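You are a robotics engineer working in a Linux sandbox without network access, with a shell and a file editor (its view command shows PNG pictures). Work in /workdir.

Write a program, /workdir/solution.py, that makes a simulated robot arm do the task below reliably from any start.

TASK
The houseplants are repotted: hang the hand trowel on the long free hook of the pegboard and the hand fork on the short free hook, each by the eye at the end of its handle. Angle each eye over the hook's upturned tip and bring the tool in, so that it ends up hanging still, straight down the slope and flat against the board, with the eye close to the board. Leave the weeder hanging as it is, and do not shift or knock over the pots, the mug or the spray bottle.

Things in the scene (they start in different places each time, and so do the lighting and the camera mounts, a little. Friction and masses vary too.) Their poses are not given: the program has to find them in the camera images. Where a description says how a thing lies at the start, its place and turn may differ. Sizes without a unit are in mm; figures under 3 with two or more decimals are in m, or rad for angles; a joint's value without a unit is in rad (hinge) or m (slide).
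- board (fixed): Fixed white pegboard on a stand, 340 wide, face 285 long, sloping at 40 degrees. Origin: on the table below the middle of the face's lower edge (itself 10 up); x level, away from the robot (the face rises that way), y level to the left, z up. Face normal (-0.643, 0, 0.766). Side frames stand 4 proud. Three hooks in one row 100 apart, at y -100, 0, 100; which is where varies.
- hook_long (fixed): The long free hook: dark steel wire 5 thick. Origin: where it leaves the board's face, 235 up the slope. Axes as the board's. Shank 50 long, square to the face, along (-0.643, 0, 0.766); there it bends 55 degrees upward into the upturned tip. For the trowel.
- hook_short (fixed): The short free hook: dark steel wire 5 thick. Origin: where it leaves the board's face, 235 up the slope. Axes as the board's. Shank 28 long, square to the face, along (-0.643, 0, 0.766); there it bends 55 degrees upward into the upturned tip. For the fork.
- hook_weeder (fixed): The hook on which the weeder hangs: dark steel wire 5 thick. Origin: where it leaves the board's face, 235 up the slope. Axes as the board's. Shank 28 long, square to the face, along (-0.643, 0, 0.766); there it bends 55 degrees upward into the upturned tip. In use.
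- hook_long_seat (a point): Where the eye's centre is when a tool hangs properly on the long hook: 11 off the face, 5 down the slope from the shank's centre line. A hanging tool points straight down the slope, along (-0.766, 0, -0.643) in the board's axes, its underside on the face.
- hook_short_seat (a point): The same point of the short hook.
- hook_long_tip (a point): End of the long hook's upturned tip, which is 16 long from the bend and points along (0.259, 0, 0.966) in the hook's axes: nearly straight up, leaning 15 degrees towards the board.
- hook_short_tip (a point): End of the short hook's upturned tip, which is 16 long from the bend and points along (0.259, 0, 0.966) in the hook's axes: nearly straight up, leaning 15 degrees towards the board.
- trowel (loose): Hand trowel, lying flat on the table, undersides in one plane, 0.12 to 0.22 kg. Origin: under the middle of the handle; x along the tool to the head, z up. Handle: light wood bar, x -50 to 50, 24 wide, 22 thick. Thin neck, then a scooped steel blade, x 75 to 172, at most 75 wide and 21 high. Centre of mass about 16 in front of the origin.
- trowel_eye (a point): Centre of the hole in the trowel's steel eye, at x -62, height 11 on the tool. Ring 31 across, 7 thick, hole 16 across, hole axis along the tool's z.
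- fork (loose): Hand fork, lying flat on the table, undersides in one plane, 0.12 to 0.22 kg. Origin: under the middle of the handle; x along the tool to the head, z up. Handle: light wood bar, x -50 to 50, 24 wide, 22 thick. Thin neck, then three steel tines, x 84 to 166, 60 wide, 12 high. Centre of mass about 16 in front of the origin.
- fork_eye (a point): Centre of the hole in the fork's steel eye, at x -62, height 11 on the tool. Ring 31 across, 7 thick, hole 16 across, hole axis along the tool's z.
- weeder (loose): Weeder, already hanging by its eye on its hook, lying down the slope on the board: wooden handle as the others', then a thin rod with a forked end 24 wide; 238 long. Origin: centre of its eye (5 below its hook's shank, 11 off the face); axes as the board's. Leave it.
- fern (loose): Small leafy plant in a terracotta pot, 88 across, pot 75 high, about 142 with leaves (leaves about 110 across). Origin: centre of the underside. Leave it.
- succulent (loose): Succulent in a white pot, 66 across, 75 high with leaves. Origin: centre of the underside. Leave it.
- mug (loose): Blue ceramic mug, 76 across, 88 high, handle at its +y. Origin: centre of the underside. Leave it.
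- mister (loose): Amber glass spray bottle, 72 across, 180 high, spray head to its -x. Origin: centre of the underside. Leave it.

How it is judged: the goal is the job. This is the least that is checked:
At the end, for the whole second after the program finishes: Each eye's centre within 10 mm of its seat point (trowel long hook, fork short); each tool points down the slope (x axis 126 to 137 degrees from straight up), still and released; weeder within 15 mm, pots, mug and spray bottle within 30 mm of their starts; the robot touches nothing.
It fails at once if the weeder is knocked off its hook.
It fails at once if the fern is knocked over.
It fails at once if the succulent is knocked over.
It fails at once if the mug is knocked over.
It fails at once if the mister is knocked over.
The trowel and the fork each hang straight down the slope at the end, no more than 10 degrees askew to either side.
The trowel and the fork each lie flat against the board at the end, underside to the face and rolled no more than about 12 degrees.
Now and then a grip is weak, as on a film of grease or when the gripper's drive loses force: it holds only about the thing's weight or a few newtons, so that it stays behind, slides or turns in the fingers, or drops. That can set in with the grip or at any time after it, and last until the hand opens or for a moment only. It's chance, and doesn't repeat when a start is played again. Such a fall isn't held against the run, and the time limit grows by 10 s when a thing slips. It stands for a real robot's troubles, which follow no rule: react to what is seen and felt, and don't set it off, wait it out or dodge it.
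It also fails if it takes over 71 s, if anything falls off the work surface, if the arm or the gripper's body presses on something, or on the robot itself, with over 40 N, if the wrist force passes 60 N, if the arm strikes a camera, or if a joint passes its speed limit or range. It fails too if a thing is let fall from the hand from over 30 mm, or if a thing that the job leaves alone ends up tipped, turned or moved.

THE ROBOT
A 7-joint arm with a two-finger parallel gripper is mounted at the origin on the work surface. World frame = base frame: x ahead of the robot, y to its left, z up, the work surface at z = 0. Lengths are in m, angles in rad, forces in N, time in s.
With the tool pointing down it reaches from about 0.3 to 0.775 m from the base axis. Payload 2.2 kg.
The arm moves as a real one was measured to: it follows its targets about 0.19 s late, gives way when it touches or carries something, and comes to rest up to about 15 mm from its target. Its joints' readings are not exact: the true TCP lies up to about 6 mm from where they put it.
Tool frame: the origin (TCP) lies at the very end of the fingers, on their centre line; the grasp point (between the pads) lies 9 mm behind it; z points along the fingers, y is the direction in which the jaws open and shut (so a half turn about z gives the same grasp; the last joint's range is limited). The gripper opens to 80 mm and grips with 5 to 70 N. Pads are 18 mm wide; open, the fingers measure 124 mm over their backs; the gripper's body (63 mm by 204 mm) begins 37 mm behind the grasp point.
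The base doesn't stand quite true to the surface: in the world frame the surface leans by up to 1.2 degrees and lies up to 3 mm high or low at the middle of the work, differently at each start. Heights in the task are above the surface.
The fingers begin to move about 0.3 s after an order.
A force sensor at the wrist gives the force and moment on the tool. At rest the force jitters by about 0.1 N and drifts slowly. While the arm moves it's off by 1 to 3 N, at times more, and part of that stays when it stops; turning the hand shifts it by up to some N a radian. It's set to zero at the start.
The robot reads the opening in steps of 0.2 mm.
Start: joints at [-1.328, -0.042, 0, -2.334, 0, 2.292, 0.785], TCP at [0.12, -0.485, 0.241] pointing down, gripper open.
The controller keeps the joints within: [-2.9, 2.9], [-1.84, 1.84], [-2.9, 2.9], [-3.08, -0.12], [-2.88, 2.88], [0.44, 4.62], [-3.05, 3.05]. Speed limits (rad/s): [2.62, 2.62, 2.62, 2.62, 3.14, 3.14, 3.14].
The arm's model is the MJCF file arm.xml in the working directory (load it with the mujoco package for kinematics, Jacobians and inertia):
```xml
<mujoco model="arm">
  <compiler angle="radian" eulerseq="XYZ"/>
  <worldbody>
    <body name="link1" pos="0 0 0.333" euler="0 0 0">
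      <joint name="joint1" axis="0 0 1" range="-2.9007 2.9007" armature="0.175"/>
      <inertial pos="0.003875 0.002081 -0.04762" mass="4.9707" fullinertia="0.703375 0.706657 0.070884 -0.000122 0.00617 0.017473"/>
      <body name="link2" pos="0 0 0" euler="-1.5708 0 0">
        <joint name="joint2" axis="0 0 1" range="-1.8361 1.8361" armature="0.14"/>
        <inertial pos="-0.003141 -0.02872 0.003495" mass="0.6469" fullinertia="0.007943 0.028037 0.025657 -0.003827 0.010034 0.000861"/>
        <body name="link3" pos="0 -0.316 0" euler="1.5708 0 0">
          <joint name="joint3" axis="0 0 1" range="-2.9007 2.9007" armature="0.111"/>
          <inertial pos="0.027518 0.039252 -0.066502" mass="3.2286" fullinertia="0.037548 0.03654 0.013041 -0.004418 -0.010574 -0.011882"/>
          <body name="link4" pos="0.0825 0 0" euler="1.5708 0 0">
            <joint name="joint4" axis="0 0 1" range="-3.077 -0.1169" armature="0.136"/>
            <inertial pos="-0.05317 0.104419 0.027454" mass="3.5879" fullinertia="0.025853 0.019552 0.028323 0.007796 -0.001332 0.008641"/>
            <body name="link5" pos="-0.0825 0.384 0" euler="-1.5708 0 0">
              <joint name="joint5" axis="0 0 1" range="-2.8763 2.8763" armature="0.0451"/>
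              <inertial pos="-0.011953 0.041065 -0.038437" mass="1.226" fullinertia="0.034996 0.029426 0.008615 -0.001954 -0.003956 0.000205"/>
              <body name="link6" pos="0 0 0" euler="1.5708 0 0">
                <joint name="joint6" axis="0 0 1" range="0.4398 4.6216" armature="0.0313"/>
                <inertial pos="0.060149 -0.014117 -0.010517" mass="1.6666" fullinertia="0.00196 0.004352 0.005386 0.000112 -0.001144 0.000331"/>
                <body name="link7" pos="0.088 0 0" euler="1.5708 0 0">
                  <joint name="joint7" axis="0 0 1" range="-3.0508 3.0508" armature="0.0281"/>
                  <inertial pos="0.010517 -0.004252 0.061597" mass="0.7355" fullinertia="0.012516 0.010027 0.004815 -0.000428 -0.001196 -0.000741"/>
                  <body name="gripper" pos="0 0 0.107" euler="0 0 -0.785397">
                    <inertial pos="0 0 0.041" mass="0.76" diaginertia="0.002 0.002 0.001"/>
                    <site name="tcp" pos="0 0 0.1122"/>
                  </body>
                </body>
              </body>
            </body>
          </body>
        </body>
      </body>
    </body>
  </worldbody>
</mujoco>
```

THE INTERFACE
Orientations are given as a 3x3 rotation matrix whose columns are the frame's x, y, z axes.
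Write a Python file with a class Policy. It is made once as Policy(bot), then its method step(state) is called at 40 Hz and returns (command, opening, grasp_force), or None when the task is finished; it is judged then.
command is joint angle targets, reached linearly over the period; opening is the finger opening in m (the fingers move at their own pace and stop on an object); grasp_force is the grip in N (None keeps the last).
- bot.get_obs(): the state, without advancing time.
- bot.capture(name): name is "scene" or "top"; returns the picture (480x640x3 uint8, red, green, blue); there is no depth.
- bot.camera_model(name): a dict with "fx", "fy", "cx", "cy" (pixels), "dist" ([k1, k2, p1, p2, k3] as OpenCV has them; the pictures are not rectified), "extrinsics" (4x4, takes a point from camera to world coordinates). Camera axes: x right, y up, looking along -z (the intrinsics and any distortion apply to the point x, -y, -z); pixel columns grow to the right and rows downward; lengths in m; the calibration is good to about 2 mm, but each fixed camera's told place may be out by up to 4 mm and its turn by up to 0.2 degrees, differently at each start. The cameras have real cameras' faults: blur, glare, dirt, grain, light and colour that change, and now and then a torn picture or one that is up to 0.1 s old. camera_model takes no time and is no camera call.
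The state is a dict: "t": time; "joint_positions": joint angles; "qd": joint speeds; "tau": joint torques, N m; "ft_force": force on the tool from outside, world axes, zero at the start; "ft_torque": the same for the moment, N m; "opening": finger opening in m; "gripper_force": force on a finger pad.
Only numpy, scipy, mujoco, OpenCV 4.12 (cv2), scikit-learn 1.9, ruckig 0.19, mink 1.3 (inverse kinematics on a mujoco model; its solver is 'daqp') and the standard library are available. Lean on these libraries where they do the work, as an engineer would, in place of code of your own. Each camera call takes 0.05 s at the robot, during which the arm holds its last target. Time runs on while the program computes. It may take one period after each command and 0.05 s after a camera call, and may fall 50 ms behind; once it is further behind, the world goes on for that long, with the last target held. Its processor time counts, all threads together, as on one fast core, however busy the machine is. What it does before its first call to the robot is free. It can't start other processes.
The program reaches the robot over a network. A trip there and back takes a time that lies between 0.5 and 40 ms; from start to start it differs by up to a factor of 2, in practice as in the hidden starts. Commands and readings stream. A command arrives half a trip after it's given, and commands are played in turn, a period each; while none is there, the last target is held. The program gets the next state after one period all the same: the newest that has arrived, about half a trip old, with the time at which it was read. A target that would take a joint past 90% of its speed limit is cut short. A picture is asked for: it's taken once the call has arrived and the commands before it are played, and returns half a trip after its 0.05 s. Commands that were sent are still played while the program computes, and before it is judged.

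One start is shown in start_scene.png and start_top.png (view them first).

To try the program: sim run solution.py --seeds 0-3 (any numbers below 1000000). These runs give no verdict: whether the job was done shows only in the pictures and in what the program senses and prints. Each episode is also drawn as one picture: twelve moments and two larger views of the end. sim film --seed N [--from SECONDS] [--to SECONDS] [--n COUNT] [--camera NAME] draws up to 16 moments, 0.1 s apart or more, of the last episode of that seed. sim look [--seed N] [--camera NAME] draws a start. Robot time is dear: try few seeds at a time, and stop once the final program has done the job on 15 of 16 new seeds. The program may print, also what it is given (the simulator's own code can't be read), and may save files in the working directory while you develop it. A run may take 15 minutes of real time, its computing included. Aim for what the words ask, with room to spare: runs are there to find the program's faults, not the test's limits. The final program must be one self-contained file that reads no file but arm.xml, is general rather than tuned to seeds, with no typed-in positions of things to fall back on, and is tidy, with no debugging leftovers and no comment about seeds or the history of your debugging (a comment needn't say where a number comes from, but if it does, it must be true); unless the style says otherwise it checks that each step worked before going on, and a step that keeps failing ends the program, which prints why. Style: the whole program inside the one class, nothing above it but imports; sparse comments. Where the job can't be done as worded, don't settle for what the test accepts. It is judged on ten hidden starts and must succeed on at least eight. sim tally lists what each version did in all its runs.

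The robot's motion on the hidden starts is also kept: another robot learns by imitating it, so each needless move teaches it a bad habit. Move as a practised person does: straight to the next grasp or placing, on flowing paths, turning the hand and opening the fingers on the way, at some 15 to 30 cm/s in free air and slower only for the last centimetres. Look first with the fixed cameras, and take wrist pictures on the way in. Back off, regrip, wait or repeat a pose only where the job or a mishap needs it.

View /workdir/start_scene.png

View /workdir/start_top.png

```bash
cd /workdir; ls -la; sim --help; nproc; python -V
```

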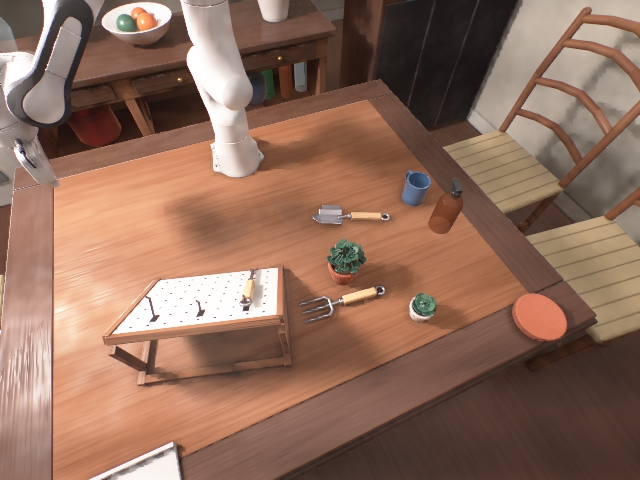

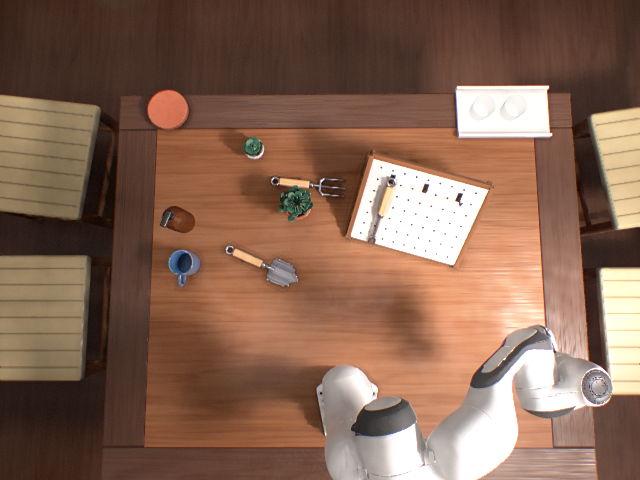

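```text
total 760
drwxr-xr-x  3 agent agent   4096 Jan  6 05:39 .
drwxr-xr-x 23 root  root    4096 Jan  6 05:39 ..
-rw-r--r--  1 agent agent   2538 Jan  1  1970 arm.xml
drwxr-xr-x  2 agent agent   4096 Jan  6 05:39 pics
-rw-r--r--  1 agent agent 355961 Jan  1  1970 start_scene.png
-rw-r--r--  1 agent agent 401706 Jan  1  1970 start_top.png
usage: sim [-h] {run,look,film,tally} ...

positional arguments:
  {run,look,film,tally}

options:
  -h, --help            show this help message and exit
4
Python 3.13.15
```

```bash
cd /workdir; for c in run look film tally; do sim $c --help; done; ls pics
cat > cap.py <<'E'
import numpy as np, pickle, os, time
class Policy:
    def __init__(s,bot):
        s.bot=bot
        d={'obs':bot.get_obs()}
        for n in('top','scene'):
            d[n+'_m']=bot.camera_model(n); d[n]=[bot.capture(n) for _ in range(3)]
        print(d['obs'],d['top_m'],d['scene_m'],bot.get_obs()['t'])
        os.makedirs('caps',exist_ok=True)
        pickle.dump(d,open('caps/%d.pkl'%time.time_ns(),'wb'))
    def step(s,st): return None
E
time sim run cap.py --seeds 0-1; ls caps pics
```

```text
usage: sim run [-h] [--seeds SEEDS] [--film] program

positional arguments:
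  program

options:
  -h, --help     show this help message and exit
  --seeds SEEDS
  --film
usage: sim look [-h] [--seed SEED] [--camera CAMERA]

options:
  -h, --help       show this help message and exit
  --seed SEED
  --camera CAMERA
usage: sim film [-h] [--seed SEED] [--from START] [--to STOP] [--n N]
                [--camera CAMERA]

options:
  -h, --help       show this help message and exit
  --seed SEED
  --from START
  --to STOP
  --n N
  --camera CAMERA
usage: sim tally [-h] [program]

positional arguments:
  program

options:
  -h, --help  show this help message and exit
seed 0: ran (1.77 s)
  peaks (forces smoothed over 0.04 s; joint_speed as a share of its limit): {'wrist_N': 0.05, 'joint_speed': 0.0}
  printed:
    {'t': 0.0, 'joint_positions': array([-1.32809545e+00, -4.26130258e-02,  1.87725268e-04, -2.33358158e+00,
           -3.82501785e-08,  2.29260434e+00,  7.85405724e-01]), 'qd': array([-0.0030509 , -0.00181221, -0.00240923, -0.0007023 ,  0.00104588,
            0.00471787,  0.00077507]), 'tau': array([-7.82264048e-02, -2.62087009e+01, -1.13805234e-01,  2.06791158e+01,
            4.76014778e-01,  2.23464513e+00, -2.43676221e-02]), 'ft_force': array([0., 0., 0.]), 'ft_torque': array([-0.00163569, -0.00105802, -0.00246033]), 'gripper_force': 0.0, 'opening': 0.080496} {'fx': 489.59, 'fy': 489.59, 'cx': 316.41, 'cy': 217.19, 'dist': array([0., 0., 0., 0., 0.]), 'extrinsics': array([[-0.00591659,  0.99282421, -0.11943648,  0.33956093],
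           [-0.99993525, -0.00703495, -0.00894415,  0.05272321],
           [-0.0097202 ,  0.11937583,  0.99280156,  1.55579422],
           [ 0.        ,  0.        ,  0.        ,  1.        ]])} {'fx': 336.7111111111111, 'fy': 336.7111111111111, 'cx': 319.5, 'cy': 239.5, 'dist': array([ 0.003 , -0.0001,  0.    ,  0.    ,  0.    ]), 'extrinsics': array([[ 0.40543644, -0.77974778,  0.47708982,  0.92281662],
           [ 0.91403792,  0.33867472, -0.22323557, -0.11928589],
           [ 0.01248918,  0.52658602,  0.85003011,  0.89570768],
           [ 0.        ,  0.        ,  0.        ,  1.        ]])} 0.4667
seed 1: ran (1.82 s)
  peaks (forces smoothed over 0.04 s; joint_speed as a share of its limit): {'wrist_N': 0.05, 'joint_speed': 0.0}
  printed:
    {'t': 0.0, 'joint_positions': array([-1.32809953e+00, -4.26162276e-02,  1.00707076e-04, -2.33358858e+00,
            8.85344031e-07,  2.29261266e+00,  7.85398580e-01]), 'qd': array([-0.00265036, -0.00059653,  0.00344568,  0.00275583,  0.001953  ,
            0.00240703,  0.00154979]), 'tau': array([ 4.43300233e-01, -2.63807536e+01,  4.26429094e-01,  2.05975227e+01,
            4.68963256e-01,  2.22137293e+00, -2.57830845e-02]), 'ft_force': array([0., 0., 0.]), 'ft_torque': array([ 0.00242788, -0.00555488,  0.00164347]), 'gripper_force': 0.0, 'opening': 0.080496} {'fx': 489.59, 'fy': 489.59, 'cx': 316.41, 'cy': 217.19, 'dist': array([0., 0., 0., 0., 0.]), 'extrinsics': array([[-2.01452293e-02,  9.93688539e-01, -1.10350609e-01,
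             3.50120687e-01],
           [-9.99796129e-01, -2.01730872e-02,  8.64125435e-04,
             8.15898129e-02],
           [-1.36744092e-03,  1.10345520e-01,  9.93892346e-01,
             1.57850536e+00],
           [ 0.00000000e+00,  0.00000000e+00,  0.00000000e+00,
             1.00000000e+00]])} {'fx': 336.7111111111111, 'fy': 336.7111111111111, 'cx': 319.5, 'cy': 239.5, 'dist': array([ 0.003 , -0.0001,  0.    ,  0.    ,  0.    ]), 'extrinsics': array([[ 0.45449096, -0.73446373,  0.50398511,  0.9385849 ],
           [ 0.8907467 ,  0.37657281, -0.25448621, -0.13036441],
           [-0.0028762 ,  0.56458475,  0.82537009,  0.85185073],
           [ 0.        ,  0.        ,  0.        ,  1.        ]])} 0.5083
2 run
caps:
1799213968386458426.pkl
1799213969443588058.pkl

pics:

real	0m9.151s
user	0m0.031s
sys	0m0.014s
```

```bash
cd /workdir; sed -i '/print(d/d' cap.py; sim run cap.py --seeds 2-15 | grep -c ran; python - <<'E'
import pickle,glob,os,cv2,numpy as np
fs=sorted(glob.glob('caps/*.pkl'))
print(fs)
for i,f in enumerate(fs): os.rename(f,'caps/s%d.pkl'%i)
D=[pickle.load(open('caps/s%d.pkl'%i,'rb')) for i in range(16)]
for n,sl in(('top',np.s_[60:380,110:590]),('scene',np.s_[100:420,40:520])):
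  ims=[d[n][0][sl][...,::-1] for d in D]
  cv2.imwrite(n+'_all.png',np.vstack([np.hstack(ims[i:i+4]) for i in range(0,16,4)]))
print(D[0]['top_m']['extrinsics'])
E
ls -R pics; sim look --seed 0
```

View /workdir/top_all.png

View /workdir/scene_all.png

```text
14
['caps/1799213968386458426.pkl', 'caps/1799213969443588058.pkl', 'caps/1799213986680166412.pkl', 'caps/1799213987180441602.pkl', 'caps/1799213987850938897.pkl', 'caps/1799213987906246094.pkl', 'caps/1799213996008800242.pkl', 'caps/1799213996122980165.pkl', 'caps/1799213997338009872.pkl', 'caps/1799213997740420028.pkl', 'caps/1799214005127900370.pkl', 'caps/1799214006429899663.pkl', 'caps/1799214007367795969.pkl', 'caps/1799214008108984470.pkl', 'caps/1799214013104143714.pkl', 'caps/1799214015748466520.pkl']
[[-0.00591659  0.99282421 -0.11943648  0.33956093]
 [-0.99993525 -0.00703495 -0.00894415  0.05272321]
 [-0.0097202   0.11937583  0.99280156  1.55579422]
 [ 0.          0.          0.          1.        ]]
pics:
picture: /workdir/pics/look_1.png
```

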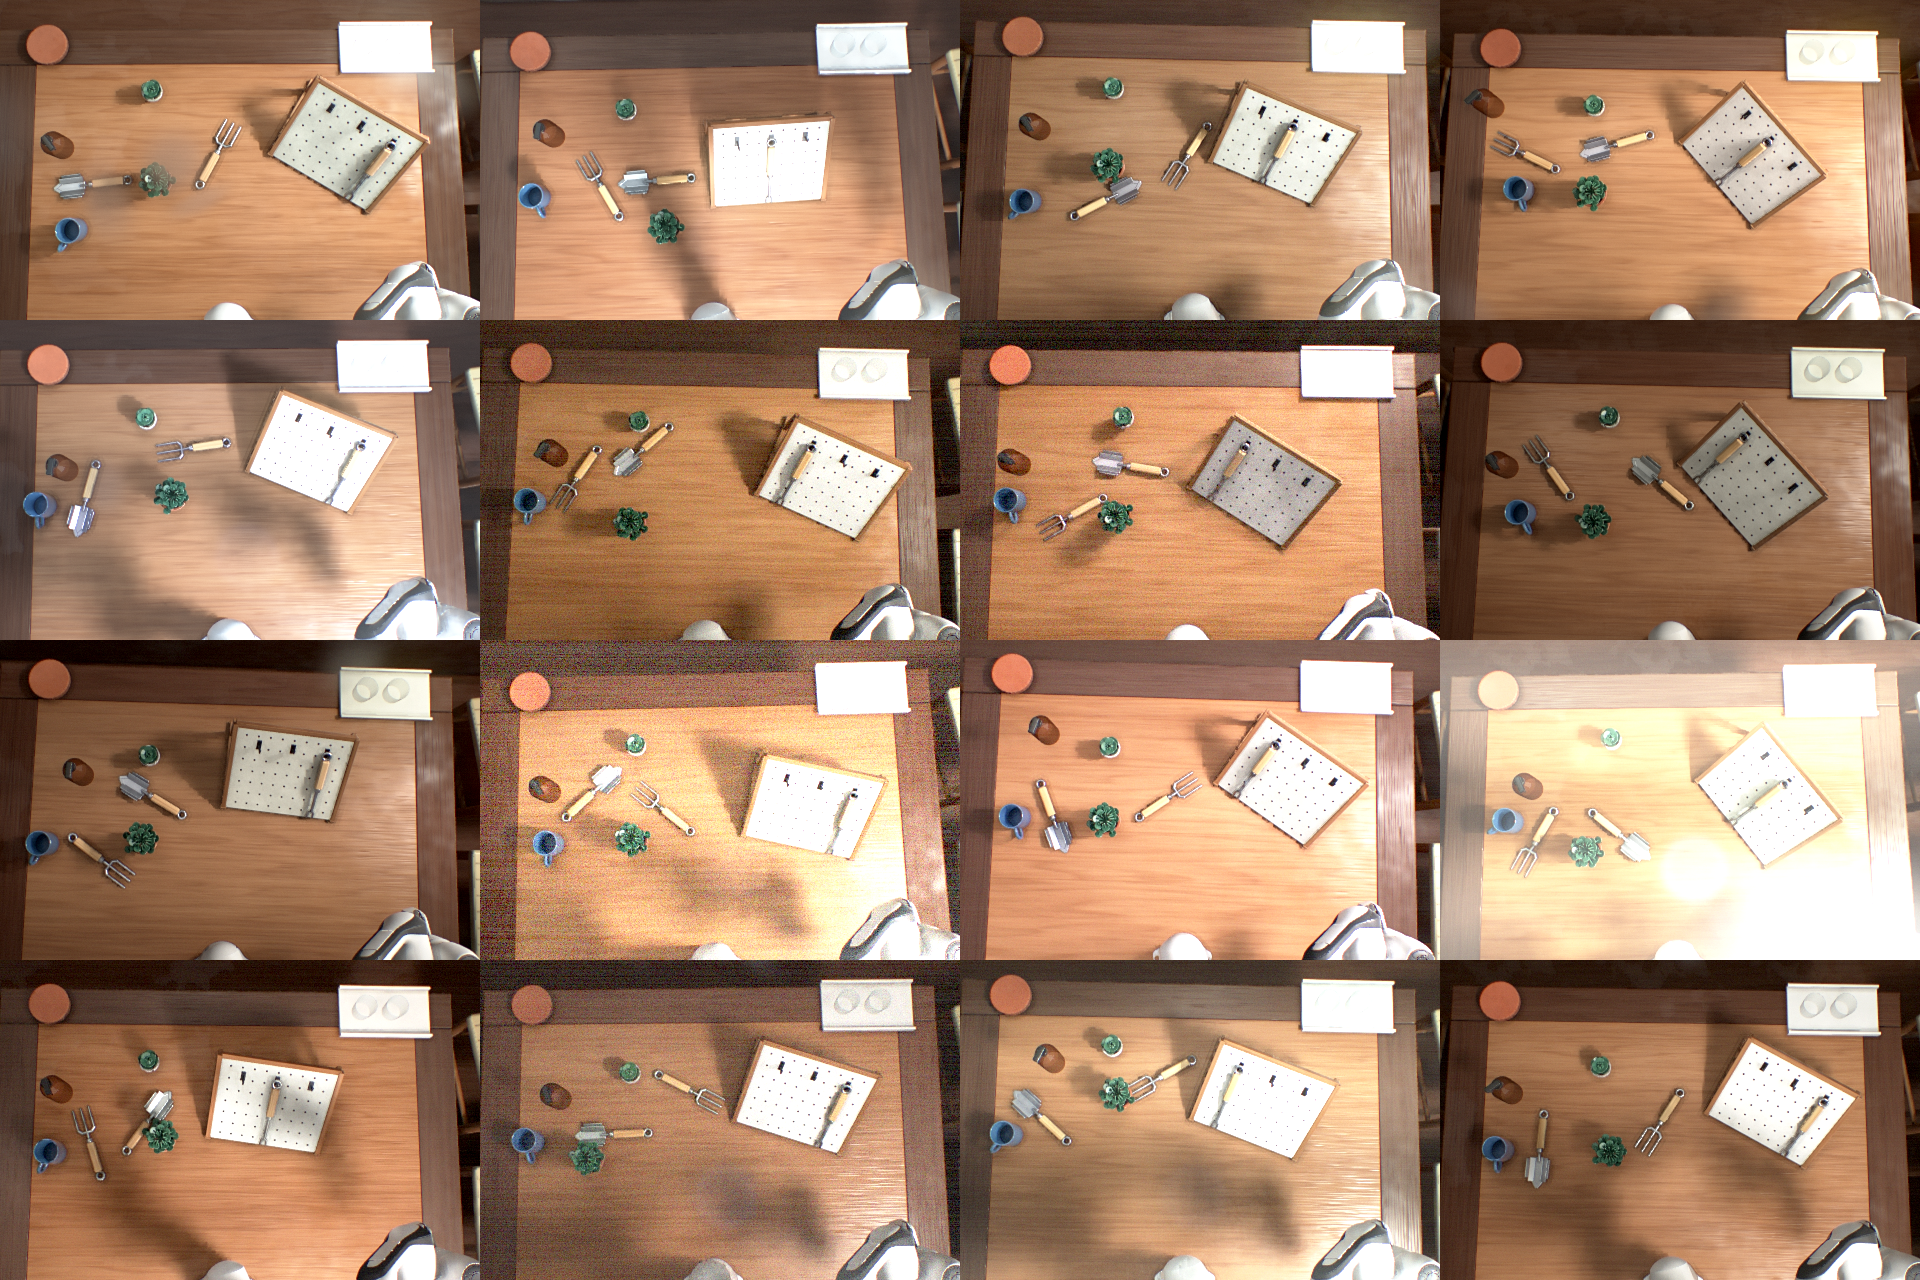

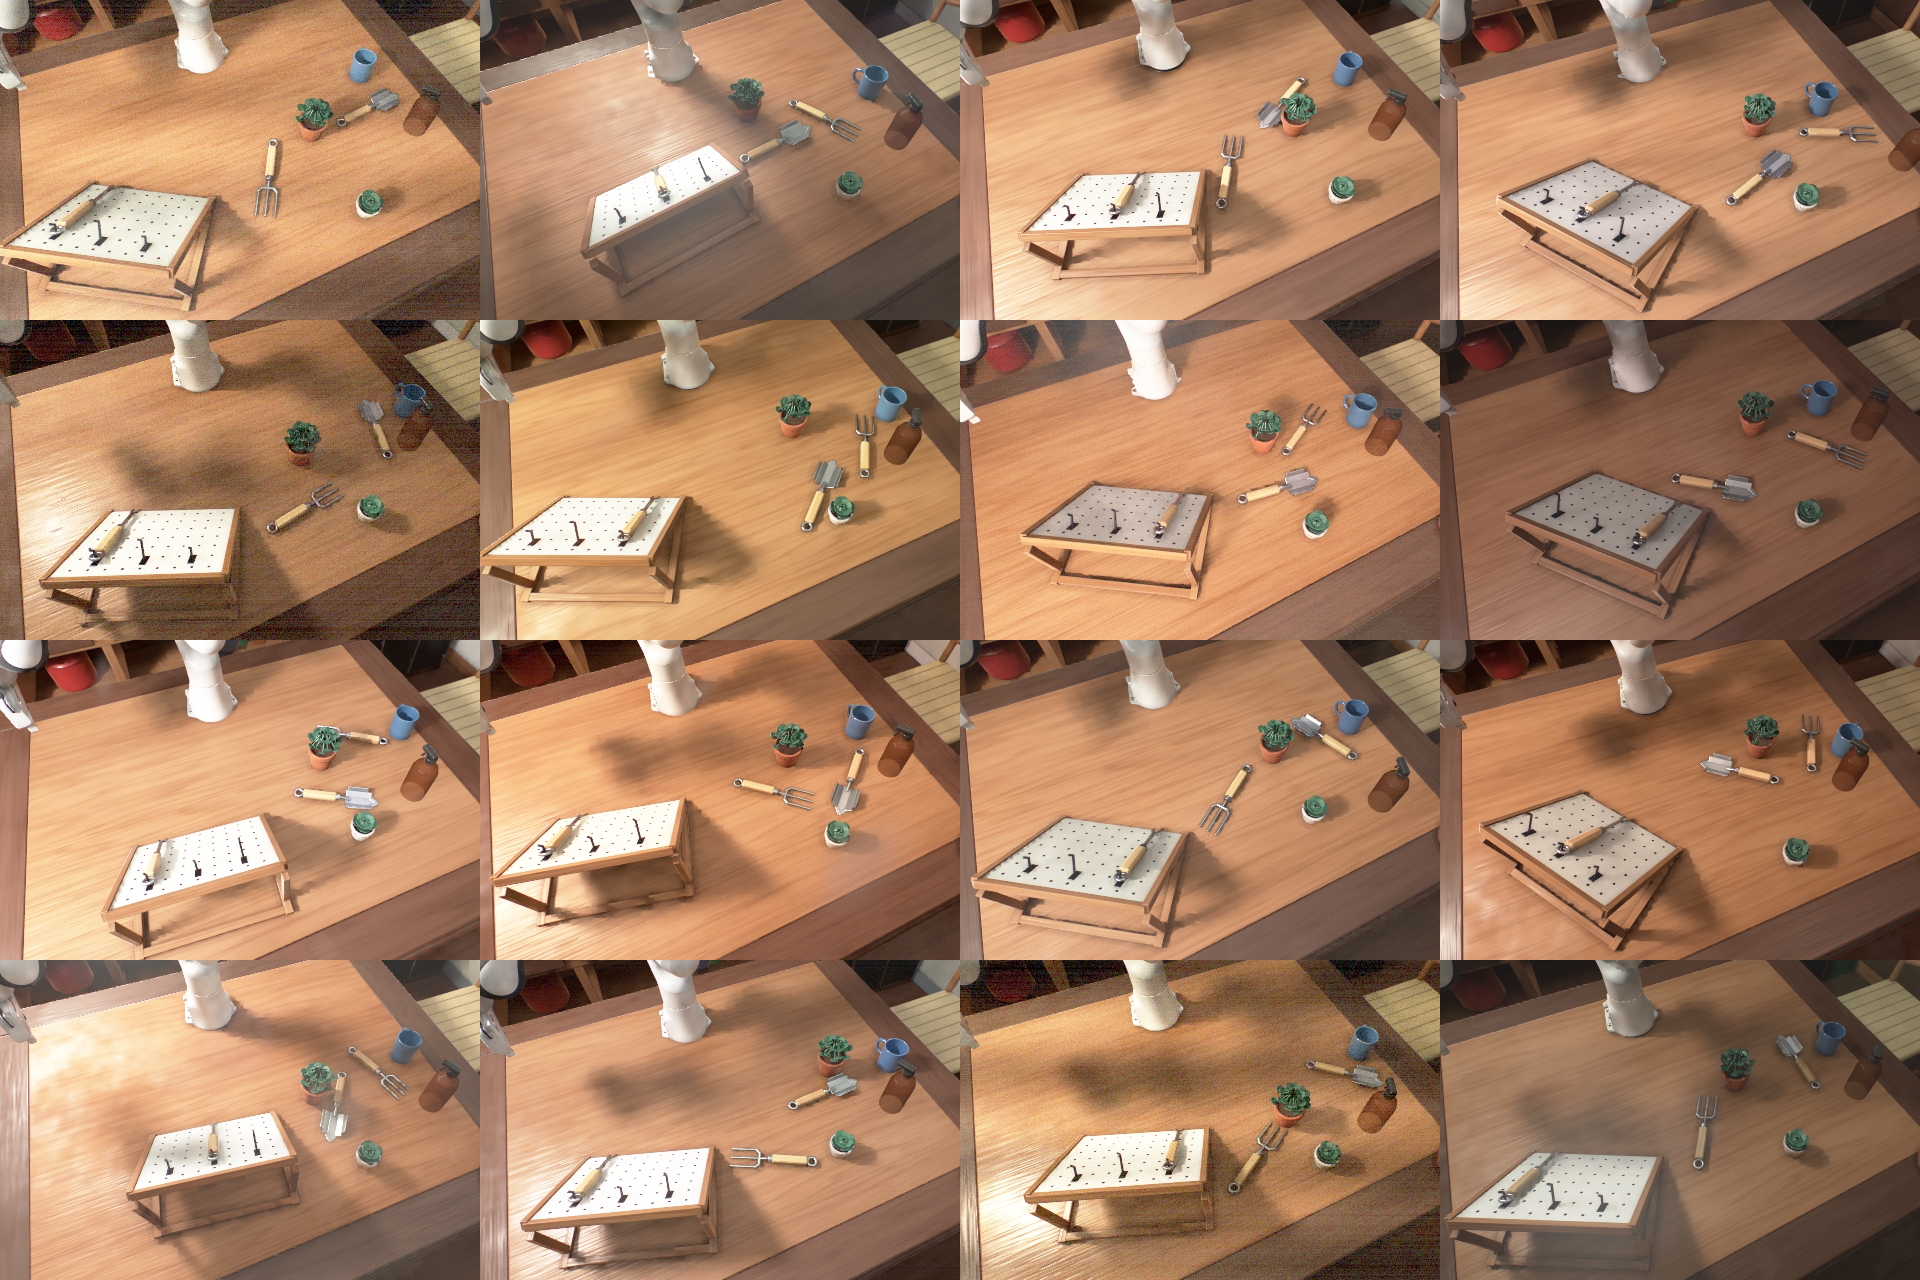

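```bash
cd /workdir; python - <<'E'
import pickle,cv2,numpy as np
D=[pickle.load(open('caps/s%d.pkl'%i,'rb')) for i in range(16)]
def z(i,n,x,y,w=200,h=150,k=5): return cv2.resize(np.mean(D[i][n],0).astype('uint8')[y:y+h,x:x+w,::-1],None,fx=k,fy=k,interpolation=cv2.INTER_CUBIC)
cv2.imwrite('z.png',np.vstack([np.hstack([z(3,'top',340,135),z(3,'scene',90,240)]),np.hstack([z(3,'top',130,140),z(3,'scene',310,170)])]))
E
```

View /workdir/z.png

View /workdir/pics/look_1.png

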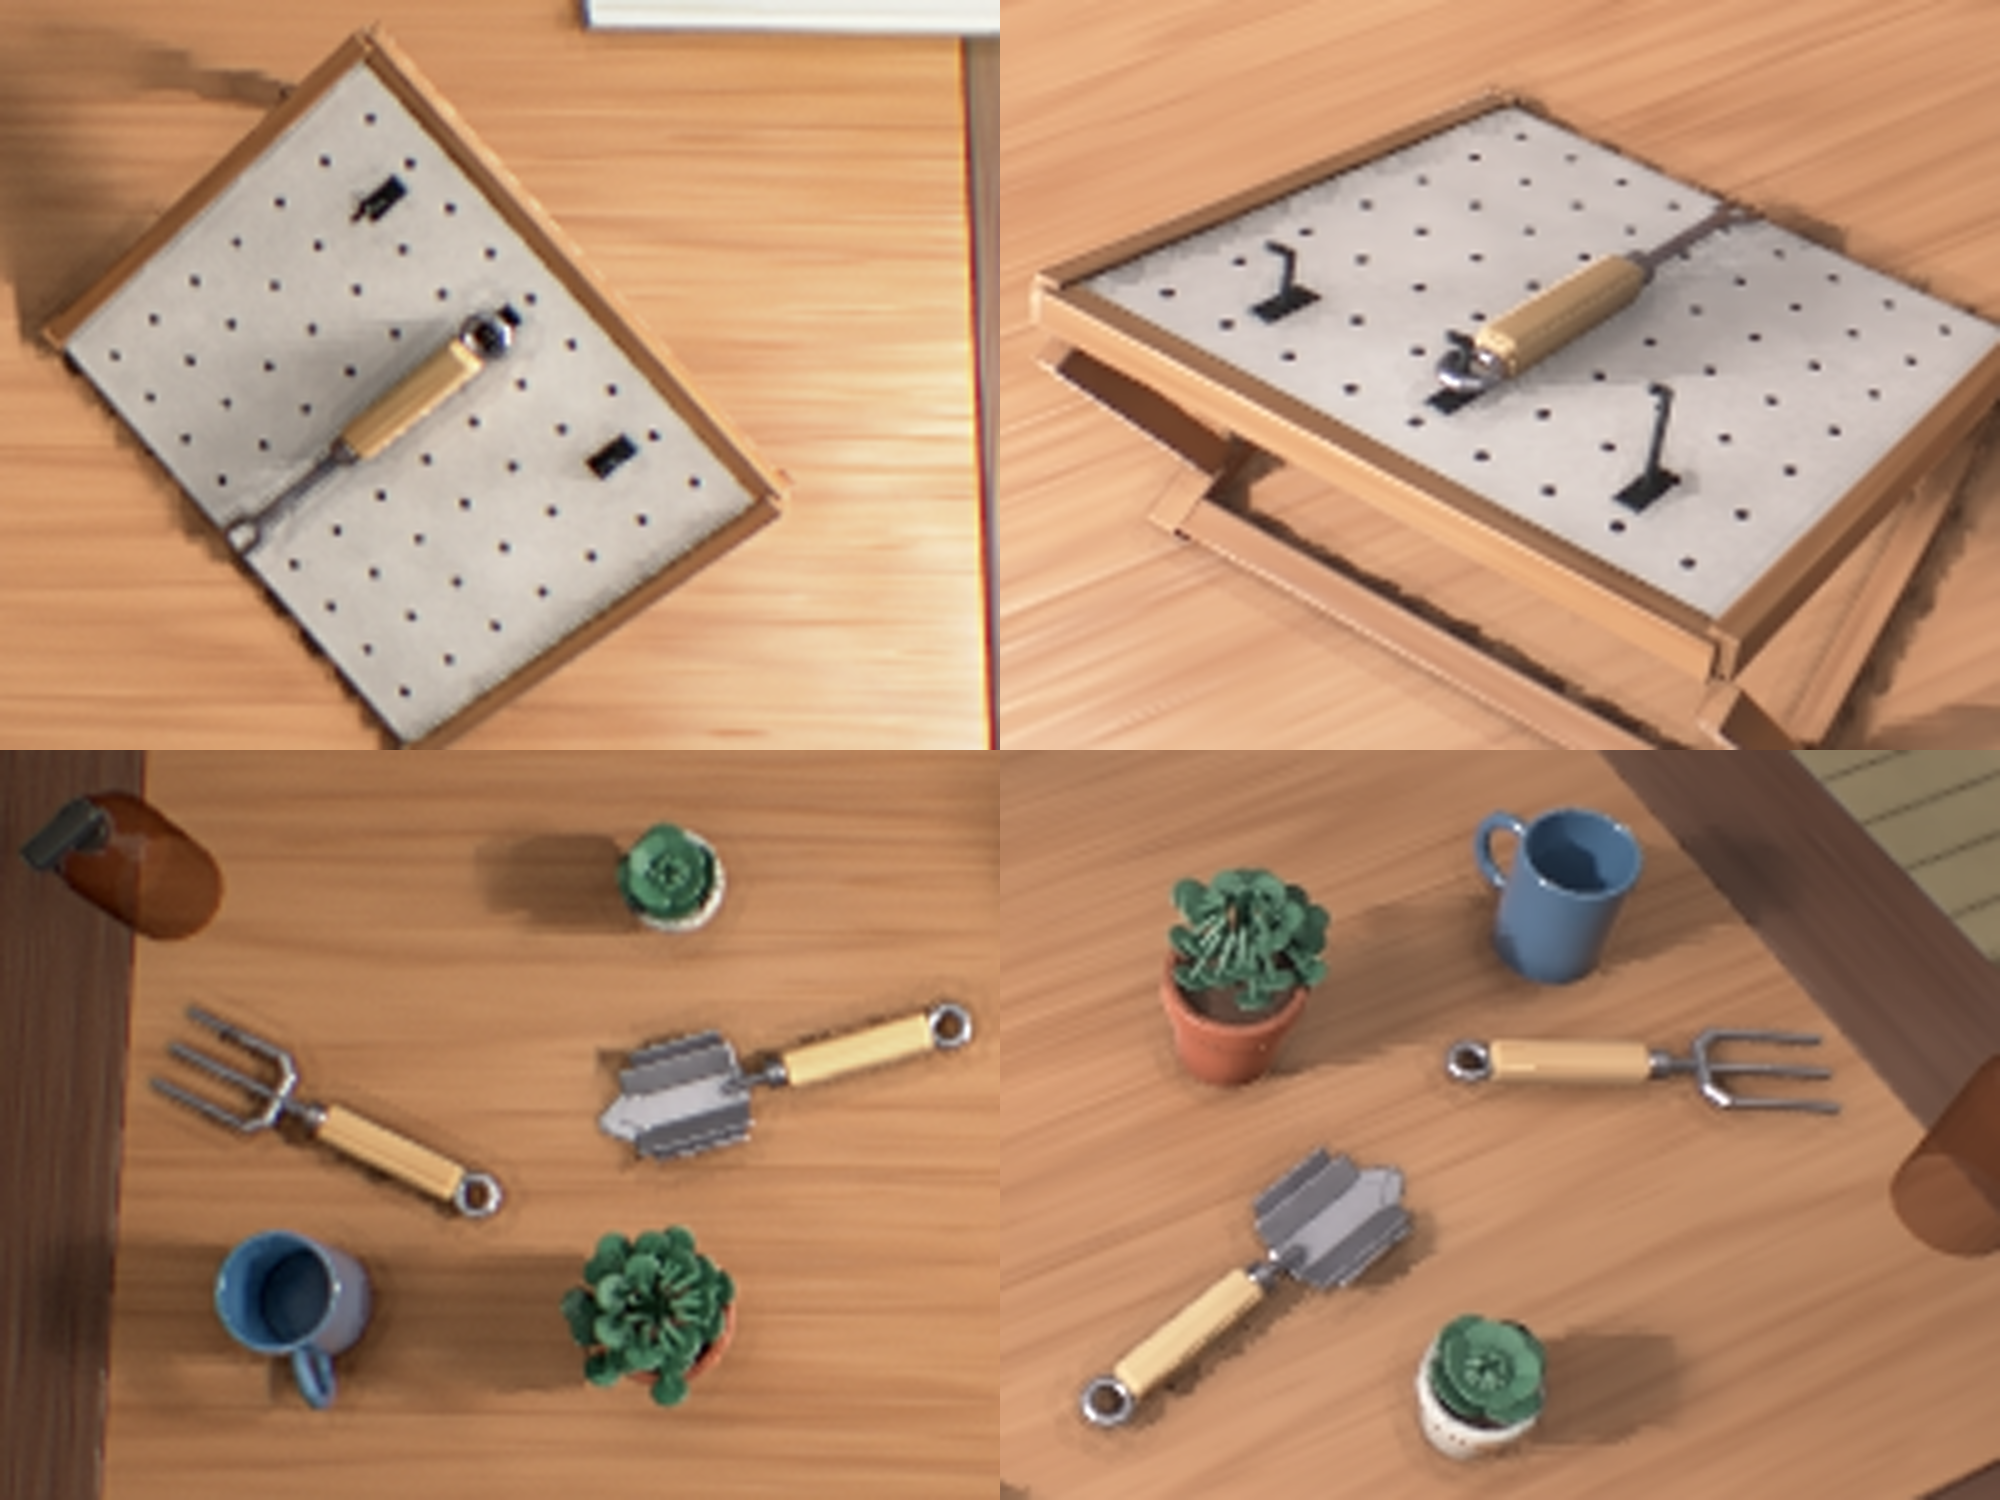

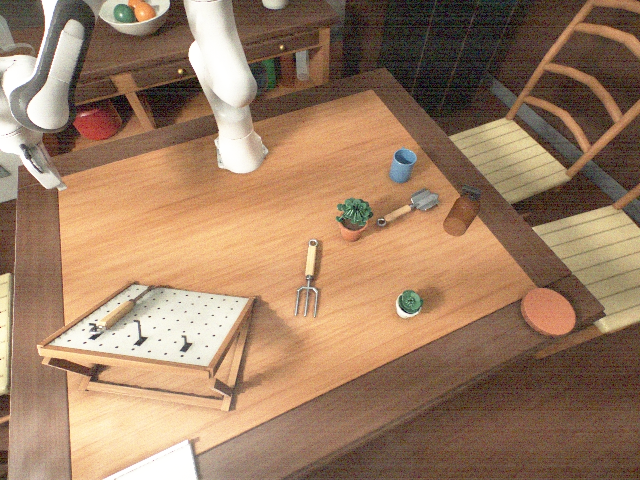

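```bash
cd /workdir; cat > common.py <<'E'
import pickle,cv2,numpy as np
from scipy.spatial.transform import Rotation as Rot
def load(i): return pickle.load(open('caps/s%d.pkl'%i,'rb'))
def proj(m,P):
    T=m['extrinsics']; p=(P-T[:3,3])@T[:3,:3]
    x=p[...,0]/-p[...,2]; y=p[...,1]/p[...,2]; r=x*x+y*y; k=1+m['dist'][0]*r+m['dist'][1]*r*r
    return np.stack([m['fx']*x*k+m['cx'],m['fy']*y*k+m['cy']],-1)
E
cat > g.py <<'E'
from common import *
from scipy.optimize import least_squares
d=load(3)
c,s=np.cos(np.radians(40)),np.sin(np.radians(40))
def B(p,ys,ss,h=0):
    P=np.stack([ss*c-h*s,ys,.01+ss*s+h*c],-1); return P@Rot.from_rotvec([0,0,p[2]]).as_matrix().T+[p[0],p[1],p[3]]
# corner holes
top=np.array([(370,118),(694,482),(405,692),(115,356)]);top=(top+.5)/5-.5+[340,135]
sc=np.array([(1688,563),(1168,293),(1521,136),(1945,329)])-[1000,0];sc=(sc+.5)/5-.5+[90,240]
def f(x):
    P=B([*x[:3],0],np.array([1,-1,-1,1])*x[3],np.array([x[4],x[4],x[5],x[5]]))
    return np.r_[(proj(d['top_m'],P)-top-x[6:8]).ravel(),(proj(d['scene_m'],P)-sc-x[8:10]).ravel(),x[6:]*.1]
r=least_squares(f,[.5,-.2,-.6,.14,.26,.02,0,0,0,0]);print(r.x,r.fun.round(2))
ys,ss=np.meshgrid(np.arange(.2,-.2,-.0005),np.arange(.32,-.03,-.0005))
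o=[]
for n,off in(('top',r.x[6:8]),('scene',r.x[8:])):
    uv=(proj(d[n+'_m'],B([*r.x[:3],0],ys,ss))-off).astype('f4')
    o.append(cv2.remap(np.mean(d[n],0).astype('uint8'),uv,None,cv2.INTER_CUBIC)[...,::-1])
cv2.imwrite('z.png',np.hstack(o))
E
python g.py
```

View /workdir/z.png

```text
[ 0.45822615 -0.13473019 -0.85467793  0.14058079  0.26139231  0.02384203
 -1.39197903 -3.05253752  2.03511086  3.22840951] [ 0.03  0.15  0.15  0.11  0.01 -0.22 -0.21 -0.07  0.05 -0.1  -0.11  0.01
  0.14  0.08 -0.06  0.03 -0.14 -0.31  0.2   0.32]
```

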